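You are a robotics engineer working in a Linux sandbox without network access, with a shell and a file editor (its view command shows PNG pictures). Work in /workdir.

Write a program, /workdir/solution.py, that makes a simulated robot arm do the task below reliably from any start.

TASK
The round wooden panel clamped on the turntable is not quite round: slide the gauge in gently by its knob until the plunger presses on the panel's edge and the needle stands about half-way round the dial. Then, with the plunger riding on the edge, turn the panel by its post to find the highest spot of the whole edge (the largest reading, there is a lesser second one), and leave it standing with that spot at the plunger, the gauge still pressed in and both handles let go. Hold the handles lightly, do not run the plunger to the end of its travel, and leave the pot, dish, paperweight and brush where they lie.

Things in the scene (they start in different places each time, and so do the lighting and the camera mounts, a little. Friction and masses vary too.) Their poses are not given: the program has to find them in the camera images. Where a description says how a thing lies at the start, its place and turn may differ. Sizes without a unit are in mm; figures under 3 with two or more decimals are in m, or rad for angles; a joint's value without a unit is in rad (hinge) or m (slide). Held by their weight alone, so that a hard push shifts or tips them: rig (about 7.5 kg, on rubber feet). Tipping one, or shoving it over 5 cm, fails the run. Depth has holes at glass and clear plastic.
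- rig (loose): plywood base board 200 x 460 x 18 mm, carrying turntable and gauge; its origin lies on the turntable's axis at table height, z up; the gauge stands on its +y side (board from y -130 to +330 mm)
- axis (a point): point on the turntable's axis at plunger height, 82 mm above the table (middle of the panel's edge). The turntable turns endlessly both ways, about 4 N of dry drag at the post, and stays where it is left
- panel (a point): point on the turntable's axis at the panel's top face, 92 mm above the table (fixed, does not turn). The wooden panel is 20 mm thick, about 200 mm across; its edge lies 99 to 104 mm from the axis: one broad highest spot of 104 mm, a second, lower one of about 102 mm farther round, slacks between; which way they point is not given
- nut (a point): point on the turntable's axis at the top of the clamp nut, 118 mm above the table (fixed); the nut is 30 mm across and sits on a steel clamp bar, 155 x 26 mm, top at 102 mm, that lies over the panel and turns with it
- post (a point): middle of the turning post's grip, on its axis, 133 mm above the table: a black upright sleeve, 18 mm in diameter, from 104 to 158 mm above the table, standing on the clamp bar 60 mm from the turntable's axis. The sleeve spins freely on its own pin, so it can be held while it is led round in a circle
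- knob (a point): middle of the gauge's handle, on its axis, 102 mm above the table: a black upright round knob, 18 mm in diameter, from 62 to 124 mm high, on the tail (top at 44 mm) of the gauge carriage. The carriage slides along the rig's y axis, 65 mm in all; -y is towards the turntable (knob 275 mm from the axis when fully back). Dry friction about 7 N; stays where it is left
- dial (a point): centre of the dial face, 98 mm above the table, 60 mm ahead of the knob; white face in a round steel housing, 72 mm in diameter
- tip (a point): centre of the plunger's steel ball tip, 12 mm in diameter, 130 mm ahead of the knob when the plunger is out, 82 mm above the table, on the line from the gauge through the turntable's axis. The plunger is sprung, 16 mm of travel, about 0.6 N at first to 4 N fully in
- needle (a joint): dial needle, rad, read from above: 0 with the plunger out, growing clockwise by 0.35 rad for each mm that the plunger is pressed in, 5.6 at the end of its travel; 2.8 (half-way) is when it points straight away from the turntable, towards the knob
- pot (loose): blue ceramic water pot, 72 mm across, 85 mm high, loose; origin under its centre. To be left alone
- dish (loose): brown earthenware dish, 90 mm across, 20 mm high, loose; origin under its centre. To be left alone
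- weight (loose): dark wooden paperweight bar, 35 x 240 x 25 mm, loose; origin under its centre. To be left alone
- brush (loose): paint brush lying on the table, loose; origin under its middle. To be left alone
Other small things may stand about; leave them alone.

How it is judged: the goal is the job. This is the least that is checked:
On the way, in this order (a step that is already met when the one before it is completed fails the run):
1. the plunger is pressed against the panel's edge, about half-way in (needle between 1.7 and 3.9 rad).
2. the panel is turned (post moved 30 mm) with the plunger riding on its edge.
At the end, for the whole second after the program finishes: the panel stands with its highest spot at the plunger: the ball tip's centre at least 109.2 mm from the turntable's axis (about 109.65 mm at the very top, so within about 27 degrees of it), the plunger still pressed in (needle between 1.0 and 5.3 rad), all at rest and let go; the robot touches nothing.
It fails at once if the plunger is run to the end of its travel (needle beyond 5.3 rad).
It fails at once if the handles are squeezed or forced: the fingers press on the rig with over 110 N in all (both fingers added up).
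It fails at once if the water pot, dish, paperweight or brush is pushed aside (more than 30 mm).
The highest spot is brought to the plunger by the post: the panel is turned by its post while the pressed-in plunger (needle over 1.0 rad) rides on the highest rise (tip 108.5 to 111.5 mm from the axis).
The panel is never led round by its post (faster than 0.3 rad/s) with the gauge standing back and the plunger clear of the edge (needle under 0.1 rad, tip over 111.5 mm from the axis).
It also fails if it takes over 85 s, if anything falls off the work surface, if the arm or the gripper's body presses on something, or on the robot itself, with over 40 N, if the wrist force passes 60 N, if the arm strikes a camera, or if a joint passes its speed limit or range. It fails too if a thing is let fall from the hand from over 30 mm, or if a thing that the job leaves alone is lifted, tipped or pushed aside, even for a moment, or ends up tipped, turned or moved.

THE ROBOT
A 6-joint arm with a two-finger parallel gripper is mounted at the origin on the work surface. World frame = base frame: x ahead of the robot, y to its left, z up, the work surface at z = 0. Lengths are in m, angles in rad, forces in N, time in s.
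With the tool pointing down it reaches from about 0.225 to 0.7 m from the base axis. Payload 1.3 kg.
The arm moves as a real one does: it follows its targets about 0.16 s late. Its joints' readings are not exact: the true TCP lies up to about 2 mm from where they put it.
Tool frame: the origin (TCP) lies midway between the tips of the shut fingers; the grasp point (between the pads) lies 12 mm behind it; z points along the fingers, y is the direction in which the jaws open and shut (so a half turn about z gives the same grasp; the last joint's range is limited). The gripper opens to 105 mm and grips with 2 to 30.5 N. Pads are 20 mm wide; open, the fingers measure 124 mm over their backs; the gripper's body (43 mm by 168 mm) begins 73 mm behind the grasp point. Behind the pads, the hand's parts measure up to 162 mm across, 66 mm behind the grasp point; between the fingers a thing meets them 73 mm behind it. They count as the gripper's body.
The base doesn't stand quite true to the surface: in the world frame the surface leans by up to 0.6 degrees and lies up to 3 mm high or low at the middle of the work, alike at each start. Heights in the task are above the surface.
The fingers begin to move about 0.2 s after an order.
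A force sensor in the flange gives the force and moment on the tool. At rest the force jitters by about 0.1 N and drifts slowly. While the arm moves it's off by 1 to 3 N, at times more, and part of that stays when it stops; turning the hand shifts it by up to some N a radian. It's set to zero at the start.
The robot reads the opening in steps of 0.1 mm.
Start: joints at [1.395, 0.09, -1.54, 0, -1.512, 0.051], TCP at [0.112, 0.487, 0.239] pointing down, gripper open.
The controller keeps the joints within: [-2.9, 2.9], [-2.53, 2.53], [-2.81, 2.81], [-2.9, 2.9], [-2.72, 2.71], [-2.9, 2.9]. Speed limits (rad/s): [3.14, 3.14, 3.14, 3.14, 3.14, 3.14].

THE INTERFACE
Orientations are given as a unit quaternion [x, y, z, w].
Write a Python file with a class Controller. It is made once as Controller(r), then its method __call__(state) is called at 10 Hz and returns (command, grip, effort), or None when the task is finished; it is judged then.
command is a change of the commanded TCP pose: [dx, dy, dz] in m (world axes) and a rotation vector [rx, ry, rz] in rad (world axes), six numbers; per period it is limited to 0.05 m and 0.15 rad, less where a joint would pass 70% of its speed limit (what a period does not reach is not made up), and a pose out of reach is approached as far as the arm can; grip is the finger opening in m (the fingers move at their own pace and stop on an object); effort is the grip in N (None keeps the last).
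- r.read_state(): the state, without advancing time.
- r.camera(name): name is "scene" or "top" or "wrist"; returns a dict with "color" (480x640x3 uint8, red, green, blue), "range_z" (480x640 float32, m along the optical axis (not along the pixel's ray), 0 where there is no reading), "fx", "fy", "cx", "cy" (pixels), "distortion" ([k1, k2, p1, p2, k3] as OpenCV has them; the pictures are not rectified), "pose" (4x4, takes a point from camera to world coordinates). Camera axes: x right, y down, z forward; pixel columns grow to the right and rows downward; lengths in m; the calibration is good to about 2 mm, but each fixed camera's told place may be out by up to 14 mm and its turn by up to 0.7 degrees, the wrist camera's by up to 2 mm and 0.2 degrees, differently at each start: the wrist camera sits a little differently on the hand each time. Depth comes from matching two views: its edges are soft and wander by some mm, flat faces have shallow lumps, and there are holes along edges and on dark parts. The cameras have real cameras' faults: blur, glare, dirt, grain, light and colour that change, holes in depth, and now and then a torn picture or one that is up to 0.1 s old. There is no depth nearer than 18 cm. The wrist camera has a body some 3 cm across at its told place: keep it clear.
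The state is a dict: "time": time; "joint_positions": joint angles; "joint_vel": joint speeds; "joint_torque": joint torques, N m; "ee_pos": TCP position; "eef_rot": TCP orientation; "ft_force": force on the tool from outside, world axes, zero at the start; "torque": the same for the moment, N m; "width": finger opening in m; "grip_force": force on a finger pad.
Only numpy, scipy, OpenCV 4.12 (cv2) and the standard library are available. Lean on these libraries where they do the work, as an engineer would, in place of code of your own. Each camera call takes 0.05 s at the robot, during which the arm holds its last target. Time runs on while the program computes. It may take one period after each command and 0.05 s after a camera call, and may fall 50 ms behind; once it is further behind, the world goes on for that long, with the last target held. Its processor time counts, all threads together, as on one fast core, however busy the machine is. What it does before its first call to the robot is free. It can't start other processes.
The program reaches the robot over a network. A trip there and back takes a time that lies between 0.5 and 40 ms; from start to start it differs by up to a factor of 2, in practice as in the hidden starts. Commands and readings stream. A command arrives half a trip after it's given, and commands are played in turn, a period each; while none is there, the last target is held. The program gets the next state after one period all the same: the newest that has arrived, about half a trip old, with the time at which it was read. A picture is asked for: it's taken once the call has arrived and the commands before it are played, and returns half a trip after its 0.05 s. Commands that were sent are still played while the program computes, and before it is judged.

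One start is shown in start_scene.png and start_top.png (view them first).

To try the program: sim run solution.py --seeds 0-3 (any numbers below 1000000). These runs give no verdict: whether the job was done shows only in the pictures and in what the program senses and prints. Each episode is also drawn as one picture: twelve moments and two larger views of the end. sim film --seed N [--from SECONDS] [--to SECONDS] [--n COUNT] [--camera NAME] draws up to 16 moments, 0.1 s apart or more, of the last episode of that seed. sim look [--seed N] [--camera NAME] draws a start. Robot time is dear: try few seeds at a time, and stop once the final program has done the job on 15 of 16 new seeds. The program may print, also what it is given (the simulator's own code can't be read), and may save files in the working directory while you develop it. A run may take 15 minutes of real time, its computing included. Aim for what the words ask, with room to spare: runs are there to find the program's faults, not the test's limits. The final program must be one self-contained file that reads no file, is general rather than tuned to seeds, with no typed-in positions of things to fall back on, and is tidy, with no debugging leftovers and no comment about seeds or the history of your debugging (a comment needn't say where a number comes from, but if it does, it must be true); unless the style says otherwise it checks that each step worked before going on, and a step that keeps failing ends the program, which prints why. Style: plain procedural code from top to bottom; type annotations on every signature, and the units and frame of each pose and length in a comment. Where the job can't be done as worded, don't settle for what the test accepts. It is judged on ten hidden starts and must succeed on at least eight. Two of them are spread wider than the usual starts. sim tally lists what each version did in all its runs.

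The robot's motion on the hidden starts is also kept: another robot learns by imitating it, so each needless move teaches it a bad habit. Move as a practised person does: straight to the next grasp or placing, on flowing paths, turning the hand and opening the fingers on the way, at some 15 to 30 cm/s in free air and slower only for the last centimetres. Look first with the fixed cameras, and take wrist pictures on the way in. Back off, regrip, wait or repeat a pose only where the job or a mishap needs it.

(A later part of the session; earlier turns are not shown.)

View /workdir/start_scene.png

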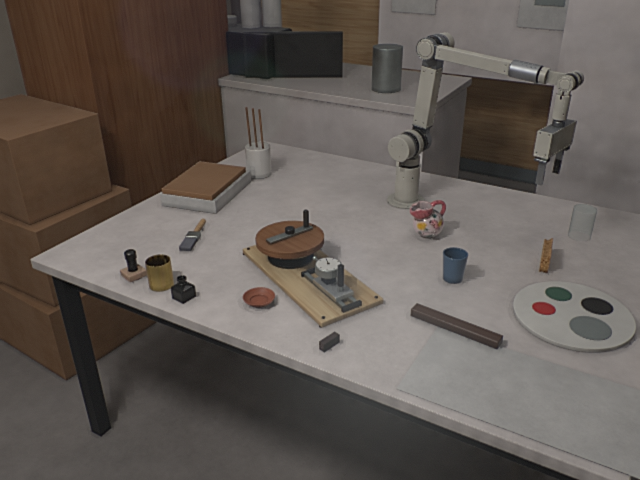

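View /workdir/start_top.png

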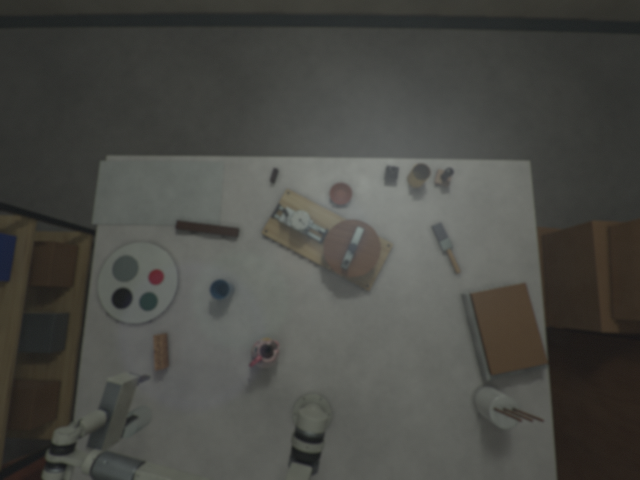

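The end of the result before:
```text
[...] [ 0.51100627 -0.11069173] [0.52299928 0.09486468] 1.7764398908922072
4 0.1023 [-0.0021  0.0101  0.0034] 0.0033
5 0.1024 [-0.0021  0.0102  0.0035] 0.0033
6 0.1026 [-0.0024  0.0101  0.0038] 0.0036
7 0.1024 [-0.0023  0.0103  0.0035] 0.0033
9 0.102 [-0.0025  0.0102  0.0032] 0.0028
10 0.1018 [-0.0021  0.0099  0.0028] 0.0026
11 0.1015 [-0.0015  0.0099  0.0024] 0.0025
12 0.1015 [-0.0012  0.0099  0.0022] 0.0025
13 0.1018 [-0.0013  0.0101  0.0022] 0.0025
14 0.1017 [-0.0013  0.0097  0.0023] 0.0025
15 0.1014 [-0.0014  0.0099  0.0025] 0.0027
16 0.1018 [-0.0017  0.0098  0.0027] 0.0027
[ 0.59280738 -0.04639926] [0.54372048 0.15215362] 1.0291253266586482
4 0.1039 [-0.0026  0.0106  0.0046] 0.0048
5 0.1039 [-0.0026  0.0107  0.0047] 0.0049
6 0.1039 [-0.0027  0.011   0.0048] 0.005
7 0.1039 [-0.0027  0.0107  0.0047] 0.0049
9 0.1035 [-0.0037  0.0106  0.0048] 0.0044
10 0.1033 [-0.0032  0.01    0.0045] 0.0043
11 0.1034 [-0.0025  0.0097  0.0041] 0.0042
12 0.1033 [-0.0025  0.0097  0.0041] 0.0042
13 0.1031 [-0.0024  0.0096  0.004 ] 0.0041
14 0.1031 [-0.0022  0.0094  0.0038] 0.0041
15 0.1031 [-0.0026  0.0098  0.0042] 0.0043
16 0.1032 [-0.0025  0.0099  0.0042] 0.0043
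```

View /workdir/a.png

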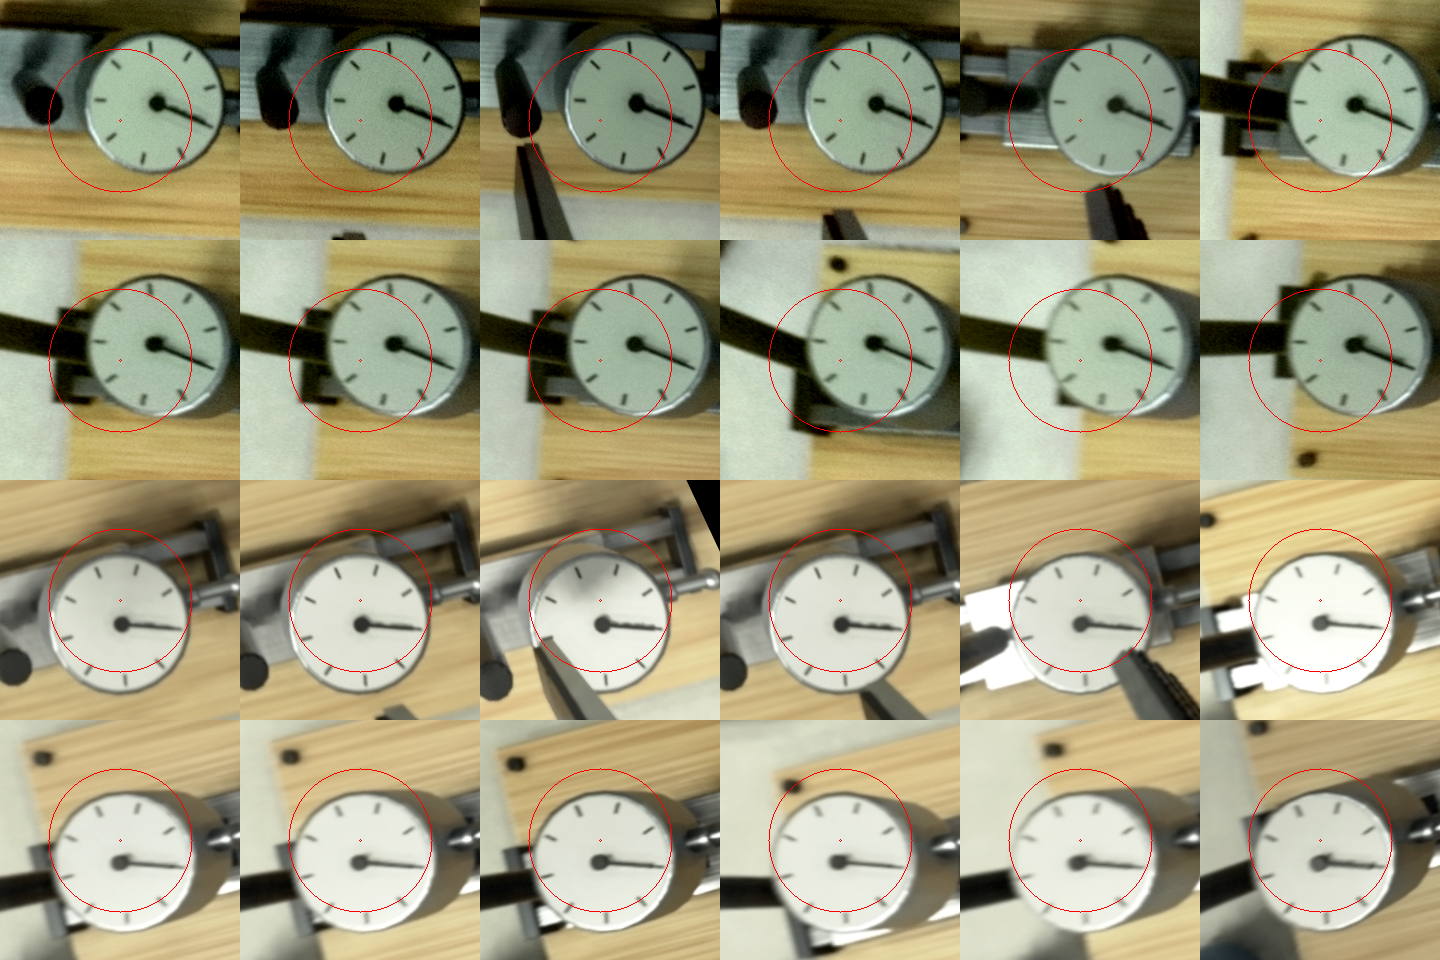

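```bash
cd /workdir; cat > view.py <<'E'
import pickle,numpy as np
from scipy.spatial.transform import Rotation as R
def hand(head,tilt): return R.from_euler('z',head)*R.from_euler('y',-tilt)*R.from_euler('x',np.pi)
d=pickle.load(open('data/c0_891.pkl','rb'));c=d['wrist'];st=d['st']
T=np.eye(4);T[:3,:3]=R.from_quat(st['eef_rot']).as_matrix();T[:3,3]=st['ee_pos'];M=np.linalg.inv(T)@c['pose'];print(M.round(4))
a=np.linspace(0,2*np.pi,24,endpoint=False)
def margin(tcp,H,dial,r):
    T[:3,:3]=H.as_matrix();T[:3,3]=tcp;C=T@M
    p=(np.c_[dial[0]+r*np.cos(a),dial[1]+r*np.sin(a),np.full(24,.099)]-C[:3,3])@C[:3,:3]
    u=p[:,0]/p[:,2]*c['fx']+c['cx'];v=p[:,1]/p[:,2]*c['fy']+c['cy']
    return min(u.min(),640-u.max(),v.min(),480-v.max())
for tilt in (42,45,48,51,54,57):
    s=''
    for off in (15,20,25,30,35,40,45):
        H=hand(np.radians(90-off),np.radians(tilt));z=H.apply([0,0,1])
        m=min(margin(np.r_[.06*np.cos(b),.06*np.sin(b),.14]+.012*z,H,(0,.171),.028) for b in a)
        w=[]
        for ax,y in(((.59,-.25),110),((.64,-.05),115)):
            z=hand(np.radians(y-off),np.radians(tilt)).apply([0,0,1]);p=np.r_[ax,.14]-.2724*z
            w.append(np.hypot(np.hypot(*p[:2])+.06,p[2]-.2234))
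        s+=' %4d(%.3f %.3f)'%(m,*w)
    print(tilt,s)
for tilt in (0,10,20):
  print(tilt,[int(margin(np.r_[0,0,.104],hand(np.radians(h),np.radians(tilt)),(0,-.06),.03)) for h in (-45,-30,-15,0,15,30)])
E
python3 view.py
```

```text
[[ 9.000e-04 -9.514e-01 -3.079e-01  8.190e-02]
 [ 1.000e+00  9.000e-04 -0.000e+00 -5.700e-03]
 [ 3.000e-04 -3.079e-01  9.514e-01 -1.451e-01]
 [ 0.000e+00  0.000e+00  0.000e+00  1.000e+00]]
42   -58(0.813 0.779)  -53(0.800 0.765)  -46(0.787 0.750)  -39(0.774 0.735)  -40(0.759 0.720)  -70(0.745 0.705) -101(0.730 0.689)
45   -35(0.818 0.782)  -30(0.805 0.768)  -24(0.791 0.752)  -17(0.777 0.737)  -33(0.762 0.721)  -64(0.747 0.704)  -94(0.731 0.688)
48   -13(0.823 0.786)   -9(0.810 0.771)   -3(0.795 0.754)    2(0.780 0.738)  -27(0.765 0.721)  -58(0.748 0.704)  -89(0.732 0.686)
51     7(0.828 0.789)   11(0.814 0.773)   16(0.799 0.757)    8(0.783 0.739)  -22(0.767 0.722)  -53(0.750 0.704)  -84(0.733 0.685)
54    27(0.833 0.793)   31(0.818 0.776)   36(0.803 0.759)   13(0.787 0.741)  -17(0.770 0.722)  -49(0.752 0.704)  -81(0.734 0.685)
57    47(0.837 0.796)   50(0.822 0.779)   47(0.806 0.761)   18(0.790 0.742)  -13(0.772 0.723)  -45(0.754 0.704)  -77(0.735 0.684)
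0 [69, 45, 35, 37, 41, 10]
10 [81, 55, 40, 38, 25, -11]
20 [91, 63, 45, 38, 11, -31]
```

```bash
cd /workdir; cat > solution.py <<'E'
"""Press the dial gauge against the panel's edge and turn the highest spot to the plunger.

Plan: find the rig with a fixed camera, slide the gauge in by its knob while the wrist camera
reads the needle, lead the post once round with the hand tilted so that the dial stays in view,
carry on to the largest reading, and let go.

Units are m, rad, N and s. Positions, directions and forces are in the world (base) frame
unless a comment says otherwise. A "height" is measured from the table top.
"""
from dataclasses import dataclass
from typing import Any, Callable, Generator, Optional

import cv2
import numpy as np
from scipy.optimize import least_squares
from scipy.spatial.transform import Rotation

Command = tuple[np.ndarray, float, float]  # TCP change (m, rad; world), opening (m), effort (N)
Motion = Generator[Command, None, Any]
Picture = dict[str, Any]

# The rig: heights above the table and level distances, m.
BOARD_HEIGHT = 0.018
PANEL_HEIGHT = 0.092
DIAL_HEIGHT = 0.099
POST_TOP_HEIGHT = 0.158
POST_ORBIT = 0.060  # turntable's axis to post
DIAL_TO_KNOB = 0.060
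DIAL_TO_AXIS_AT_TOUCH = 0.1775  # the plunger just touches an edge of middling radius
HANDLE_WIDTH = 0.018

# The dial.
NEEDLE_PER_M = 350.0  # rad of needle per m of plunger
NEEDLE_HALF = 2.8  # rad; the needle points at the knob
TICK_STEP = 0.7  # rad between the nine marks on the face
FACE_PIXEL = 0.0005  # m per pixel in the straightened view of the face

# The hand.
KNOB_TCP_HEIGHT = 0.108  # m; keeps the finger tips above the dial's housing
POST_TCP_HEIGHT = 0.132  # m
TRAVEL_HEIGHT = 0.205  # m; clears the post and leaves it within the wrist camera's depth range
GRASP_BEHIND_TCP = 0.012  # m, along tool z
KNOB_TILT = np.radians(20)  # rad, fingers from straight down
POST_TILT = np.radians(53)  # rad; lets the wrist camera see the dial from all round the orbit
OPENING = 0.044  # m
EFFORT = 12.0  # N
FORCE_LIMIT = 30.0  # N of contact at which a step is given up

# The arm, m: shoulder above the base, wrist centre behind the TCP, and their usable distance.
SHOULDER_Z = 0.223
WRIST_BEHIND_TCP = 0.284
WRIST_REACH = 0.775

PERIOD = 0.1  # s per command
PICTURE_PERIOD = 0.16  # s per command with a picture
UP = np.array([0.0, 0.0, 1.0])


class StepFailed(Exception):
    """A step did not work; the message says why."""


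@dataclass
class Arm:
    robot: Any
    state: dict[str, Any]
    pos: np.ndarray  # commanded TCP position, m, world
    rot: Rotation  # commanded TCP orientation, world
    opening: float  # commanded finger opening, m
    tare: np.ndarray  # force reading without contact, N, world


@dataclass
class Rig:
    dial: np.ndarray  # centre of the dial face, m, world
    yaw: float  # bearing from the axis to the gauge, rad, world
    reach: float  # level distance from the axis to the dial, m
    post_angle: float  # bearing from the axis to the post, rad, world


# ---------------------------------------------------------------- geometry

def level(bearing: float) -> np.ndarray:
    """Level unit vector (world) at a bearing in rad."""
    return np.array([np.cos(bearing), np.sin(bearing), 0.0])


def bearing_of(vector: np.ndarray) -> float:
    """Bearing (rad, world) of a vector's level part."""
    return float(np.arctan2(vector[1], vector[0]))


def wrap(angle: float) -> float:
    """The same angle within -pi..pi, rad."""
    return (angle + np.pi) % (2 * np.pi) - np.pi


def ease(fraction: float) -> float:
    """Smooth ramp from 0 to 1."""
    return float(1 - np.cos(np.pi * np.clip(fraction, 0, 1))) / 2


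def hand_rotation(heading: float, tilt: float) -> Rotation:
    """Tool orientation (world): jaws level, fingers tilted from straight down towards heading."""
    return Rotation.from_euler("xyz", [np.pi, -tilt, heading])


def axis_of(rig: Rig) -> np.ndarray:
    """The turntable's axis at the height of the dial face, m, world."""
    return rig.dial - rig.reach * level(rig.yaw)


# ---------------------------------------------------------------- fixed cameras

def point_cloud(picture: Picture, stride: int) -> np.ndarray:
    """Points (n x 3, m, world) of every stride-th pixel that has depth."""
    depth = picture["range_z"][::stride, ::stride]
    rows, cols = np.nonzero(depth > 0)
    if len(rows) == 0:
        return np.zeros((0, 3))
    pixels = (stride * np.c_[cols, rows]).astype(np.float32)
    matrix = np.array([[picture["fx"], 0, picture["cx"]], [0, picture["fy"], picture["cy"]], [0, 0, 1]])
    rays = cv2.undistortPoints(pixels[:, None], matrix, np.asarray(picture["distortion"], float))[:, 0]
    local = np.c_[rays, np.ones(len(rays))] * depth[rows, cols][:, None]  # m, camera frame
    return local @ picture["pose"][:3, :3].T + picture["pose"][:3, 3]


def heights_above_table(points: np.ndarray) -> np.ndarray:
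    """Height (m) of each point (m, world) over the plane that most of them lie in."""
    basis = np.c_[points[:, :2], np.ones(len(points))]
    heights = points[:, 2] - np.median(points[:, 2])
    for tolerance in (0.02, 0.01, 0.006):  # m
        flat = np.flatnonzero(np.abs(heights) < tolerance)[::7]
        heights = points[:, 2] - basis @ np.linalg.lstsq(basis[flat], points[flat, 2], rcond=None)[0]
    return heights


def find_disc(spots: np.ndarray, radius: float, middle: np.ndarray, span: float) -> tuple[np.ndarray, float]:
    """Centre (xy, m, world) of the free-standing disc that the spots (xy, m, world) fill best,
    within span (m) of middle, and how well they fill it (0..1)."""
    cell = 0.005  # m
    edges = np.arange(-span, span + cell, cell)
    filled = np.histogram2d(*(spots - middle).T, bins=(edges, edges))[0] > 0
    filled = cv2.morphologyEx(filled.astype(np.float32), cv2.MORPH_CLOSE, np.ones((3, 3)))
    half = int((radius + 0.025) / cell)
    distance = cell * np.hypot(*np.mgrid[-half:half + 1, -half:half + 1])
    inside, around = distance < radius, (distance > radius + 0.008) & (distance < radius + 0.025)
    score = cv2.filter2D(filled, -1, inside / inside.sum() - around / around.sum(), borderType=cv2.BORDER_CONSTANT)
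    best = np.argwhere(score > score.max() - 0.04).mean(axis=0)
    return middle - span + cell * (best + 0.5), float(score.max())


def rig_in_picture(picture: Picture) -> Optional[Rig]:
    """The rig as a fixed camera's depth shows it (good to some 25 mm), or None."""
    points = point_cloud(picture, 1)
    points = points[(np.hypot(points[:, 0], points[:, 1]) < 0.95) & (np.abs(points[:, 2] - 0.075) < 0.125)]
    if len(points) < 5000:
        return None
    heights = heights_above_table(points)
    deck = np.abs(heights - PANEL_HEIGHT - 0.005) < 0.016  # panel, clamp bar and dial face
    axis, panel_fill = find_disc(points[deck, :2], 0.101, np.zeros(2), 0.9)

    # The long end of the board and the gauge on it tell which way the rig lies.
    offsets = points[:, :2] - axis  # m, from the axis
    radii = np.linalg.norm(offsets, axis=1)
    outer = np.flatnonzero((radii > 0.14) & (radii < 0.33))[::3]
    bearings = np.radians(np.arange(0, 360, 4))
    along = offsets[outer] @ np.array([np.cos(bearings), np.sin(bearings)])
    across = np.abs(offsets[outer] @ np.array([-np.sin(bearings), np.cos(bearings)]))
    board = (across < 0.1) & (np.abs(heights[outer, None] - BOARD_HEIGHT) < 0.008)
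    gauge = (across < 0.04) & (heights[outer, None] > BOARD_HEIGHT)
    outward = level(bearings[((along > 0) & (board | gauge)).sum(axis=0).argmax()])[:2]
    dial, dial_fill = find_disc(points[deck & (radii > 0.12), :2], 0.036, axis + 0.2 * outward, 0.075)
    reach = float(np.linalg.norm(dial - axis))

    post = (np.abs(radii - POST_ORBIT) < 0.018) & (heights > 0.118)
    if panel_fill < 0.6 or dial_fill < 0.6 or not 0.16 < reach < 0.23 or post.sum() < 6:
        return None
    return Rig(np.r_[dial, DIAL_HEIGHT], bearing_of(dial - axis), reach,
               bearing_of(np.median(offsets[post], axis=0)))


def find_rig(robot: Any) -> Rig:
    """Look for the rig with the fixed cameras."""
    for name in ("top", "top", "scene", "top", "scene"):
        rig = rig_in_picture(robot.camera(name))
        if rig is not None:
            return rig
    raise StepFailed("the fixed cameras do not show the panel, its post and the dial")


# ---------------------------------------------------------------- wrist camera

def face_marks(picture: Picture, centre: np.ndarray, yaw: float, half: int) -> np.ndarray:
    """Thin dark marks (0..1) in the level plane round centre (m, world). From the middle pixel
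    columns grow along yaw and rows grow 90 degrees clockwise of it, as seen from above."""
    corner = centre - half * FACE_PIXEL * (level(yaw) + level(yaw - np.pi / 2))
    plane = np.c_[FACE_PIXEL * level(yaw), FACE_PIXEL * level(yaw - np.pi / 2), corner - picture["pose"][:3, 3]]
    matrix = np.array([[picture["fx"], 0, picture["cx"]], [0, picture["fy"], picture["cy"]], [0, 0, 1]])
    grey = cv2.cvtColor(picture["color"], cv2.COLOR_RGB2GRAY).astype(np.float32)
    view = cv2.warpPerspective(grey, matrix @ picture["pose"][:3, :3].T @ plane, (2 * half + 1, 2 * half + 1),
                               flags=cv2.INTER_LINEAR | cv2.WARP_INVERSE_MAP)
    view = cv2.GaussianBlur(view, (0, 0), 1.0) + 2.0
    return 1 - view / cv2.morphologyEx(view, cv2.MORPH_CLOSE, np.ones((23, 23), np.uint8))


def face_pattern() -> tuple[np.ndarray, np.ndarray]:
    """The hub and ticks as face_marks shows them, and the mask of the face."""
    pattern, mask = np.zeros((2, 129, 129), np.float32)  # pixels of FACE_PIXEL
    for angle in TICK_STEP * np.arange(-4, 5):
        ends = [tuple(np.rint(64 + radius * level(angle)[:2]).astype(int)) for radius in (51, 61)]
        cv2.line(pattern, *ends, 1.0, 3)
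    cv2.circle(pattern, (64, 64), 8, 1.0, -1)
    cv2.circle(mask, (64, 64), 62, 1.0, -1)
    return cv2.GaussianBlur(pattern, (0, 0), 1.5), mask


def read_dial(picture: Picture, guess: np.ndarray, yaw: float, span: float) -> Optional[tuple[np.ndarray, float, float]]:
    """Find the dial within span (m) of guess (m, world), its face at the z of guess.
    Returns its centre (m, world), the rig's yaw by its ticks (rad, world) and the needle (rad)."""
    pattern, mask = face_pattern()
    slack = int(span / FACE_PIXEL)
    marks = face_marks(picture, guess, yaw, 64 + slack)
    match = np.nan_to_num(cv2.matchTemplate(marks + 1e-3 * (np.indices(marks.shape).sum(axis=0) % 2).astype(np.float32),
                                            pattern, cv2.TM_CCOEFF_NORMED, mask=mask), posinf=0, neginf=0)
    _, score, _, (col, row) = cv2.minMaxLoc(match)
    if score < 0.3:
        return None
    centre = guess + FACE_PIXEL * ((col - slack) * level(yaw) + (row - slack) * level(yaw - np.pi / 2))

    # Rows of the polar view are half degrees clockwise from the knob; columns are face pixels.
    polar = cv2.warpPolar(marks, (64, 720), (col + 64, row + 64), 64, cv2.INTER_LINEAR | cv2.WARP_FILL_OUTLIERS)
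    angles = np.radians(np.arange(720) / 2)
    darkness = np.percentile(polar[:, 14:46], 30, axis=1)
    darkness -= np.median(darkness)
    near = np.abs(wrap(angles - angles[darkness.argmax()])) < 0.25
    if darkness.max() < 0.12 or darkness[~near].max() > 0.7 * darkness.max():
        return None
    weights = near * np.maximum(darkness - 0.5 * darkness.max(), 0)
    needle = NEEDLE_HALF + float(np.angle(weights @ np.exp(1j * angles)))

    shifts = np.radians(np.arange(-8, 8, 0.1))
    ticks = np.interp(shifts[:, None] + TICK_STEP * np.arange(-3, 4), angles, polar[:, 52:60].mean(axis=1),
                      period=2 * np.pi).sum(axis=1)
    return centre, yaw - float(shifts[ticks > 0.8 * ticks.max()].mean()), needle


def sight_dial(picture: Picture, rig: Rig) -> Optional[np.ndarray]:
    """The dial's centre (m, world) and the rig's yaw (rad, world) as four numbers, or None."""
    points = point_cloud(picture, 4)
    face = (np.linalg.norm(points[:, :2] - rig.dial[:2], axis=1) < 0.04) & (np.abs(points[:, 2] - rig.dial[2]) < 0.015)
    if face.sum() < 60:
        return None
    seen = read_dial(picture, np.r_[rig.dial[:2], np.median(points[face, 2])], rig.yaw, 0.04)
    return None if seen is None else np.r_[seen[0], seen[1]]


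def sight_post(picture: Picture, rig: Rig) -> Optional[np.ndarray]:
    """The middle of the post's top (m, world), or None."""
    points = point_cloud(picture, 2)
    heights = points[:, 2] - rig.dial[2] + DIAL_HEIGHT
    guess = axis_of(rig) + POST_ORBIT * level(rig.post_angle)
    post = points[(np.linalg.norm(points[:, :2] - guess[:2], axis=1) < 0.035) & (np.abs(heights - POST_TOP_HEIGHT) < 0.012)]
    if len(post) < 40:
        return None
    top = post[post[:, 2] > np.percentile(post[:, 2], 85) - 0.003]
    low, high = np.percentile(top, [4, 96], axis=0)
    if np.any(np.abs((high - low)[:2] - 0.015) > 0.005):  # partly hidden, or something else
        return None
    return (low + high) / 2


def read_needle(picture: Picture, dial: np.ndarray, yaw: float) -> Optional[float]:
    """The needle (rad) of the dial expected at dial (m, world), or None."""
    seen = read_dial(picture, dial, yaw, 0.016)
    return None if seen is None else seen[2]


# ---------------------------------------------------------------- moving

def step_to(arm: Arm, pos: np.ndarray, rot: Optional[Rotation] = None) -> Command:
    """The command that takes the target to pos (m, world) and rot (world) in one period."""
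    rot = arm.rot if rot is None else rot
    change = np.r_[pos - arm.pos, (rot * arm.rot.inv()).as_rotvec()]
    arm.pos, arm.rot = pos, rot
    return change, arm.opening, EFFORT


def contact_force(arm: Arm) -> np.ndarray:
    """Force on the hand from what it touches, N, world. Gives up on a hard push."""
    force = arm.state["ft_force"] - arm.tare
    if np.linalg.norm(force) > FORCE_LIMIT:
        raise StepFailed(f"the hand met a force of {np.linalg.norm(force):.0f} N")
    return force


def give_way(arm: Arm, direction: np.ndarray) -> np.ndarray:
    """A small shift (m, world) along a unit direction that eases the force along it."""
    force = float(contact_force(arm) @ direction)  # N
    return direction * np.clip(0.00008 * (force - np.clip(force, -1.5, 1.5)), -0.001, 0.001)


def reach_handle(arm: Arm, rot: Rotation, travel_z: float, expected: np.ndarray,
                 sight: Callable[[Picture], Optional[np.ndarray]],
                 tcp_for: Callable[[np.ndarray], np.ndarray]) -> Motion:
    """Arc over at travel_z (m, world), turning the hand to rot, and come down round a handle.
    On the way in, sight replaces the expected measurement, which tcp_for turns into the TCP's
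    goal (m, world). Returns the measurement."""
    start, start_rot, goal = arm.pos, arm.rot, tcp_for(expected)
    turn = (rot * start_rot.inv()).as_rotvec()
    set_off = 0.2 if start[2] < travel_z - 0.02 else 0.0  # s, to lift clear first
    crossing = max(np.linalg.norm((goal - start)[:2]) / 0.21, np.linalg.norm(turn) / 0.65, 0.6)  # s
    arrive = set_off + crossing
    descend, land = arrive - 0.25, arrive + 0.85  # s
    sightings, measured, clock, waited = [], expected, 0.0, 0
    while clock < land:
        looking = arrive - 0.45 < clock < descend + 0.55
        if looking:
            seen = sight(arm.robot.camera("wrist"))
            if seen is not None:
                sightings.append(seen)
                measured = np.median(sightings[-3:], axis=0)
        if clock > descend + 0.2 and len(sightings) < 2:
            waited += 1
            if waited > 10:
                raise StepFailed("the wrist camera does not show the handle")
        else:
            clock += PICTURE_PERIOD if looking else PERIOD
        goal = goal + 0.6 * (tcp_for(measured) - goal)
        across = ease((clock - set_off) / crossing)
        pos = start + across * (goal - start)
        pos[2] = (start[2] + ease(clock / (0.9 if set_off else crossing)) * (travel_z - start[2])
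                  + ease((clock - descend) / (land - descend)) * (goal[2] - travel_z))
        if clock < descend + 0.4:
            arm.tare = arm.state["ft_force"] if clock > 0.6 else arm.tare
        elif np.linalg.norm(contact_force(arm)) > 12.0:
            raise StepFailed("the fingers met something on the way down")
        yield step_to(arm, pos, Rotation.from_rotvec(across * turn) * start_rot)
    return measured


def close_on_handle(arm: Arm) -> Motion:
    """Shut the fingers lightly, letting the hand centre itself between them."""
    arm.opening = 0.0
    free = []  # force readings before the fingers touch, N, world
    for _ in range(2):
        yield step_to(arm, arm.pos)
        free.append(arm.state["ft_force"])
    arm.tare = np.mean(free, axis=0)
    for _ in range(15):
        yield step_to(arm, arm.pos + give_way(arm, arm.rot.apply([0, 1, 0])))
        if holds_handle(arm) and arm.state["grip_force"] > 0.5 * EFFORT:
            return
    raise StepFailed(f"the fingers shut to {1000 * arm.state['width']:.0f} mm, not on the handle")


def holds_handle(arm: Arm) -> bool:
    """Whether the fingers stand a handle's width apart."""
    return abs(arm.state["width"] - HANDLE_WIDTH) < 0.004


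def let_go(arm: Arm) -> Motion:
    """Open the fingers and wait until they have left the handle."""
    arm.opening = OPENING
    for _ in range(10):
        yield step_to(arm, arm.pos)
        if arm.state["width"] > HANDLE_WIDTH + 0.002:
            return
    raise StepFailed("the fingers do not open")


def lift_away(arm: Arm, z: float) -> Motion:
    """Rise straight to z (m, world)."""
    start = arm.pos
    for count in range(1, 9):
        yield step_to(arm, start + ease(count / 8) * max(z - start[2], 0.0) * UP)


# ---------------------------------------------------------------- the steps of the job

def z_at(rig: Rig, height: float) -> float:
    """World z (m) of a height (m) above the table at the rig."""
    return rig.dial[2] + height - DIAL_HEIGHT


def take_knob(arm: Arm, rig: Rig) -> Motion:
    """Grip the knob with the jaws along the slide and the dial in the wrist camera's view."""
    rot = hand_rotation(rig.yaw - np.pi / 2, KNOB_TILT)
    fingers = rot.apply(UP) * [1, 1, 0]  # level part of tool z

    def tcp_for(seen: np.ndarray) -> np.ndarray:
        knob = seen[:3] + DIAL_TO_KNOB * level(seen[3])
        return knob + (KNOB_TCP_HEIGHT - DIAL_HEIGHT) * UP + 0.008 * fingers

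    seen = yield from reach_handle(arm, rot, z_at(rig, TRAVEL_HEIGHT), np.r_[rig.dial, rig.yaw],
                                   lambda picture: sight_dial(picture, rig), tcp_for)
    rig.post_angle += seen[3] - rig.yaw
    rig.dial, rig.yaw = seen[:3], float(seen[3])
    yield from close_on_handle(arm)


def press_gauge(arm: Arm, rig: Rig) -> Motion:
    """Slide the gauge in until the needle stands half-way."""
    inward, sideways = -level(rig.yaw), level(rig.yaw + np.pi / 2)
    expected = rig.reach - DIAL_TO_AXIS_AT_TOUCH + NEEDLE_HALF / NEEDLE_PER_M  # m of slide
    slid, stride, unread = 0.0, 0.0, 0  # m commanded in all, m in the last command, pictures
    for _ in range(50):
        dial = rig.dial + (slid - stride) * inward  # the arm is about one command behind
        seen = read_dial(arm.robot.camera("wrist"), dial, rig.yaw, 0.016)
        unread = 0 if seen is not None else unread + 1
        if unread > 6:
            raise StepFailed("the needle cannot be read from the knob")
        if not holds_handle(arm):
            raise StepFailed("the knob slipped from the fingers")
        if seen is None:
            stride = 0.5 * stride if unread == 1 else 0.0
        elif seen[2] > 0.25:
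            if abs(seen[2] - NEEDLE_HALF) < 0.25 and abs(stride) < 0.0006:
                rig.dial = np.r_[seen[0][:2], rig.dial[2]]
                rig.reach = DIAL_TO_AXIS_AT_TOUCH - seen[2] / NEEDLE_PER_M
                print(f"gauge slid in {1000 * slid:.1f} mm, needle at {seen[2]:.2f} rad")
                return
            stride = np.clip(0.55 * ((NEEDLE_HALF - seen[2]) / NEEDLE_PER_M - stride), -0.001, 0.003)
        elif slid > expected + 0.015:
            raise StepFailed("the plunger does not meet the panel's edge")
        else:
            stride = min(stride + 0.003, np.clip(0.4 * (expected - 0.008 - slid), 0.003, 0.007))
        slid += stride
        yield step_to(arm, arm.pos + stride * inward + give_way(arm, sideways) + give_way(arm, UP))
    raise StepFailed("the needle does not settle half-way")


def post_hand_rotation(rig: Rig) -> Rotation:
    """Tool orientation (world) for the post: looking at the dial, and turned away from the base
    as far as is needed to reach all round the orbit."""
    centre = axis_of(rig) + (POST_TCP_HEIGHT - DIAL_HEIGHT) * UP
    for swing in np.radians(np.arange(28, 46, 2)):
        rot = hand_rotation(rig.yaw - swing, POST_TILT)
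        wrist = centre - (WRIST_BEHIND_TCP - GRASP_BEHIND_TCP) * rot.apply(UP)
        if np.hypot(np.hypot(wrist[0], wrist[1]) + POST_ORBIT, wrist[2] - SHOULDER_Z) < WRIST_REACH:
            break
    return rot


def take_post(arm: Arm, rig: Rig) -> Motion:
    """Grip the post. Updates the post's bearing from what the wrist camera saw."""
    rot = post_hand_rotation(rig)
    fingers = rot.apply(UP) * [1, 1, 0]  # level part of tool z

    def tcp_for(top: np.ndarray) -> np.ndarray:
        return top + (POST_TCP_HEIGHT - POST_TOP_HEIGHT) * UP + GRASP_BEHIND_TCP * fingers

    axis = axis_of(rig)
    expected = axis + POST_ORBIT * level(rig.post_angle) + (POST_TOP_HEIGHT - DIAL_HEIGHT) * UP
    top = yield from reach_handle(arm, rot, z_at(rig, TRAVEL_HEIGHT), expected,
                                  lambda picture: sight_post(picture, rig), tcp_for)
    rig.post_angle = bearing_of(top - axis)
    yield from close_on_handle(arm)


def highest_spot(readings: list[tuple[float, float]]) -> tuple[float, float]:
    """From (post bearing, needle) pairs over a whole turn, the post bearing (rad, world) with the
    largest reading, and that reading (rad)."""
    angles, needles = np.array(readings).T
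    ordered = np.sort(angles % (2 * np.pi))
    if np.diff(ordered, append=ordered[0] + 2 * np.pi).max() > np.radians(70):
        raise StepFailed("the needle could not be read along part of the edge")

    def waves(at: np.ndarray) -> np.ndarray:
        phases = np.outer(at, np.arange(1, 4))
        return np.c_[np.ones(len(at)), np.cos(phases), np.sin(phases)]

    basis = waves(angles)
    fit = least_squares(lambda weights: basis @ weights - needles, np.linalg.lstsq(basis, needles, rcond=None)[0],
                        jac=lambda _: basis, loss="soft_l1", f_scale=0.05)
    grid = np.radians(np.arange(360))
    curve = waves(grid) @ fit.x
    if np.ptp(curve) < 1.0:
        raise StepFailed("the needle hardly moved while the panel turned")
    print(f"{len(angles)} readings round the edge: {curve.min():.2f} to {curve.max():.2f} rad, "
          f"scatter {np.std(fit.fun):.3f} rad")
    return float(grid[curve.argmax()]), float(curve.max())


def turn_to_highest(arm: Arm, rig: Rig) -> Motion:
    """Lead the post once round while reading the needle, then the short way to the largest reading."""
    angle = first = rig.post_angle  # commanded bearing of the post, rad, world
    centre = arm.pos - POST_ORBIT * level(angle)  # of the TCP's circle, m, world
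    readings, target, largest = [], None, 0.0
    stride, checks = 0.0, 0  # rad per command; pictures taken at the target
    while True:
        picture = arm.robot.camera("wrist")
        reached = angle + wrap(bearing_of(arm.robot.read_state()["ee_pos"] - centre) - angle)
        needle = read_needle(picture, rig.dial, rig.yaw)
        if not holds_handle(arm):
            raise StepFailed("the post slipped from the fingers")
        if target is None:
            if needle is not None:
                readings.append((reached, needle))
            if reached > first + 2 * np.pi - 0.4:
                peak, largest = highest_spot(readings)
                target = angle + wrap(peak - angle - 0.3) + 0.3
        elif abs(target - reached) < 0.05 and abs(stride) < 0.01:
            if needle is not None and needle > largest - 0.1:
                print(f"highest spot at the plunger, needle at {needle:.2f} rad")
                return
            checks += 1
            if checks > 4:
                raise StepFailed("the largest reading did not come back")

        left = np.inf if target is None else target - angle  # rad
        wanted = np.sign(left) * min(0.2, abs(left), 0.85 * np.sqrt(0.12 * abs(left)))
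        stride += np.clip(wanted - stride, -0.08, 0.08)
        centre = centre + give_way(arm, level(reached)) + give_way(arm, UP)
        angle += stride
        yield step_to(arm, centre + POST_ORBIT * level(angle))


def run(arm: Arm) -> Motion:
    """The whole job."""
    try:
        rig = find_rig(arm.robot)
        yield from take_knob(arm, rig)
        yield from press_gauge(arm, rig)
        yield from let_go(arm)
        yield from take_post(arm, rig)
        yield from turn_to_highest(arm, rig)
        yield from let_go(arm)
        yield from lift_away(arm, z_at(rig, 0.185))
    except StepFailed as failure:
        print(f"stopped: {failure}")


class Controller:
    def __init__(self, r: Any) -> None:
        state = r.read_state()
        self.arm = Arm(r, state, np.array(state["ee_pos"]), Rotation.from_quat(state["eef_rot"]), OPENING, np.zeros(3))
        self.job = run(self.arm)

    def __call__(self, state: dict[str, Any]) -> Optional[Command]:
        self.arm.state = state
        return next(self.job, None)
E
cat > t1.py <<'E'
import pickle,glob,time,numpy as np
import solution as S
for f in sorted(glob.glob('data/c*.pkl')):
    d=pickle.load(open(f,'rb'))
    for n in('top','scene'):
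        t=time.process_time();r=S.rig_in_picture(d[n]);t=time.process_time()-t
        print(n,r and (S.axis_of(r).round(3),round(r.reach,4),np.degrees([r.yaw,r.post_angle]).round(1)),round(t,2))
for f in sorted(glob.glob('data/e_*.pkl')):
  log,pics,(ax,dial,pa)=pickle.load(open(f,'rb'))
  rig=S.Rig(np.r_[dial,.099],S.bearing_of(dial-ax),np.linalg.norm(dial-ax),pa);print(rig)
  r2=S.Rig(S.sight_dial(pics[5][0],rig)[:3],S.sight_dial(pics[5][0],rig)[3],rig.reach,pa)
  for i,p in enumerate(pics):
    t=time.process_time();a=S.sight_dial(p[0],rig);t1=time.process_time();n=S.read_needle(p[0],r2.dial,r2.yaw);t2=time.process_time();b=S.sight_post(p[0],r2);t3=time.process_time()
    print(i,a if a is None else a.round(4),n,b if b is None else b.round(4),np.diff([t,t1,t2,t3]).round(3))
  print(S.axis_of(r2)+.06*S.level(pa))
E
python3 t1.py
```

```text
top (array([ 0.492, -0.109,  0.099]), 0.2093, array([77.7, 41.4])) 0.47
scene (array([ 0.499, -0.103,  0.099]), 0.2141, array([79.5, 44.8])) 0.37
top (array([ 0.513, -0.11 ,  0.099]), 0.2052, array([ 86.7, 101.8])) 0.38
scene (array([ 0.533, -0.13 ,  0.099]), 0.2049, array([ 89.4, 116.1])) 0.39
top (array([ 0.596, -0.045,  0.099]), 0.2061, array([105. ,  63.2])) 0.57
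scene (array([ 0.58 , -0.038,  0.099]), 0.2019, array([105.1,  63.2])) 0.39
top (array([ 0.518, -0.1  ,  0.099]), 0.2112, array([  60.2, -103.4])) 0.44
scene (array([ 0.504, -0.092,  0.099]), 0.2147, array([  62.1, -113. ])) 0.4
top (array([0.547, 0.017, 0.099]), 0.2063, array([108.9,  45.8])) 0.39
scene (array([0.554, 0.002, 0.099]), 0.205, array([111.5,  46.6])) 0.41
top (array([ 0.57 , -0.25 ,  0.099]), 0.2042, array([92.2, -2.4])) 0.43
scene (array([ 0.59 , -0.248,  0.099]), 0.1967, array([ 93.3, -20.8])) 0.41
top (array([ 0.572, -0.02 ,  0.099]), 0.2055, array([ 76.6, 150.6])) 0.4
scene (array([ 0.572, -0.024,  0.099]), 0.2182, array([ 75.8, 157.9])) 0.49
top (array([0.574, 0.024, 0.099]), 0.2165, array([ 95.7, -94.4])) 0.36
scene (array([0.563, 0.039, 0.099]), 0.207, array([ 94.4, -94.3])) 0.54
Rig(dial=array([0.52299928, 0.09486468, 0.099     ]), yaw=1.5125182626120723, reach=np.float64(0.20590597282616852), post_angle=np.float64(1.7764398908922072))
0 None None None [0.004 0.013 0.021]
1 None None None [0.008 0.02  0.032]
2 None None None [0.008 0.02  0.031]
3 None None None [0.05  0.026 0.029]
4 [0.5315 0.0768 0.1022 1.5082] -0.022003487779432618 None [0.05  0.025 0.029]
5 [0.5315 0.0773 0.1022 1.5143] -0.014415243958054269 None [0.049 0.025 0.024]
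6 [0.5315 0.0768 0.1025 1.5151] -0.0071214105132235694 None [0.047 0.024 0.024]
7 [0.5315 0.0773 0.1022 1.5134] -0.012795622683388963 None [0.042 0.023 0.024]
8 [0.531  0.0774 0.1022 1.509 ] -0.01851944126775784 None [0.054 0.027 0.031]
9 [0.5305 0.0774 0.1019 1.5064] -0.02855186225296036 None [0.058 0.028 0.037]
10 [0.5305 0.0769 0.1017 1.5116] -0.030554624042484768 [ 0.5067 -0.0682  0.159 ] [0.057 0.021 0.031]
11 [0.531  0.0774 0.1013 1.5143] 0.006041133204131466 [ 0.5067 -0.0689  0.159 ] [0.054 0.027 0.032]
12 [0.531  0.0774 0.1015 1.5125] -0.0038754804993019754 [ 0.5064 -0.0687  0.1589] [0.055 0.026 0.031]
13 [0.531  0.0769 0.1015 1.5125] -0.007939020409496678 None [0.041 0.029 0.026]
14 [0.5315 0.0773 0.1015 1.516 ] -0.014433016173853286 [ 0.5056 -0.069   0.1585] [0.055 0.027 0.031]
15 [0.531  0.0779 0.1015 1.5125] -0.0047827633599331065 [ 0.5062 -0.0691  0.1583] [0.053 0.031 0.033]
16 [0.5305 0.0769 0.1017 1.5099] 0.004278537855841424 [ 0.5071 -0.0692  0.1589] [0.057 0.027 0.03 ]
[ 0.50760693 -0.06950103  0.10224452]
Rig(dial=array([0.54372048, 0.15215362, 0.099     ]), yaw=1.8131598852627877, reach=np.float64(0.20453061375457451), post_angle=np.float64(1.0291253266586482))
0 None None None [0.004 0.011 0.014]
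1 None None None [0.005 0.018 0.025]
2 None None None [0.006 0.02  0.026]
3 None None None [0.043 0.027 0.032]
4 [0.532  0.1518 0.1038 1.8228] -0.00183192360183293 None [0.057 0.032 0.032]
5 [0.532  0.1518 0.1038 1.8262] 0.0019047748424698696 None [0.058 0.026 0.032]
6 [0.532  0.1518 0.1038 1.8271] -0.004708261829730276 None [0.053 0.025 0.03 ]
7 [0.532  0.1518 0.1038 1.8262] 0.0036474723278776544 None [0.052 0.025 0.031]
8 [0.5315 0.1517 0.1036 1.8184] -0.012198126940153209 None [0.056 0.027 0.032]
9 [0.532  0.1518 0.1034 1.8228] -0.008576220803012902 [0.6123 0.0052 0.1601] [0.056 0.027 0.039]
10 [0.5324 0.1519 0.1031 1.8271] -0.004614234861514355 None [0.059 0.026 0.037]
11 [0.5329 0.1521 0.103  1.8315] -0.012624421263371488 [0.6126 0.003  0.1598] [0.05  0.027 0.037]
12 [0.5329 0.1521 0.1029 1.8289] 0.007629312898606244 [0.613  0.0028 0.1599] [0.059 0.03  0.027]
13 [0.5329 0.1521 0.1029 1.8271] -0.0009588925964250095 None [0.05  0.027 0.037]
14 [0.5328 0.1525 0.1028 1.8262] -0.015649712444512076 [0.6118 0.0029 0.1595] [0.058 0.028 0.032]
15 [0.5328 0.1525 0.1027 1.8297] 0.014300744765918694 [0.6125 0.0026 0.1596] [0.057 0.027 0.037]
16 [0.533  0.1516 0.103  1.8306] 0.010925370815493274 [0.6142 0.0025 0.16  ] [0.052 0.025 0.031]
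[0.61457237 0.00533814 0.10382424]
```

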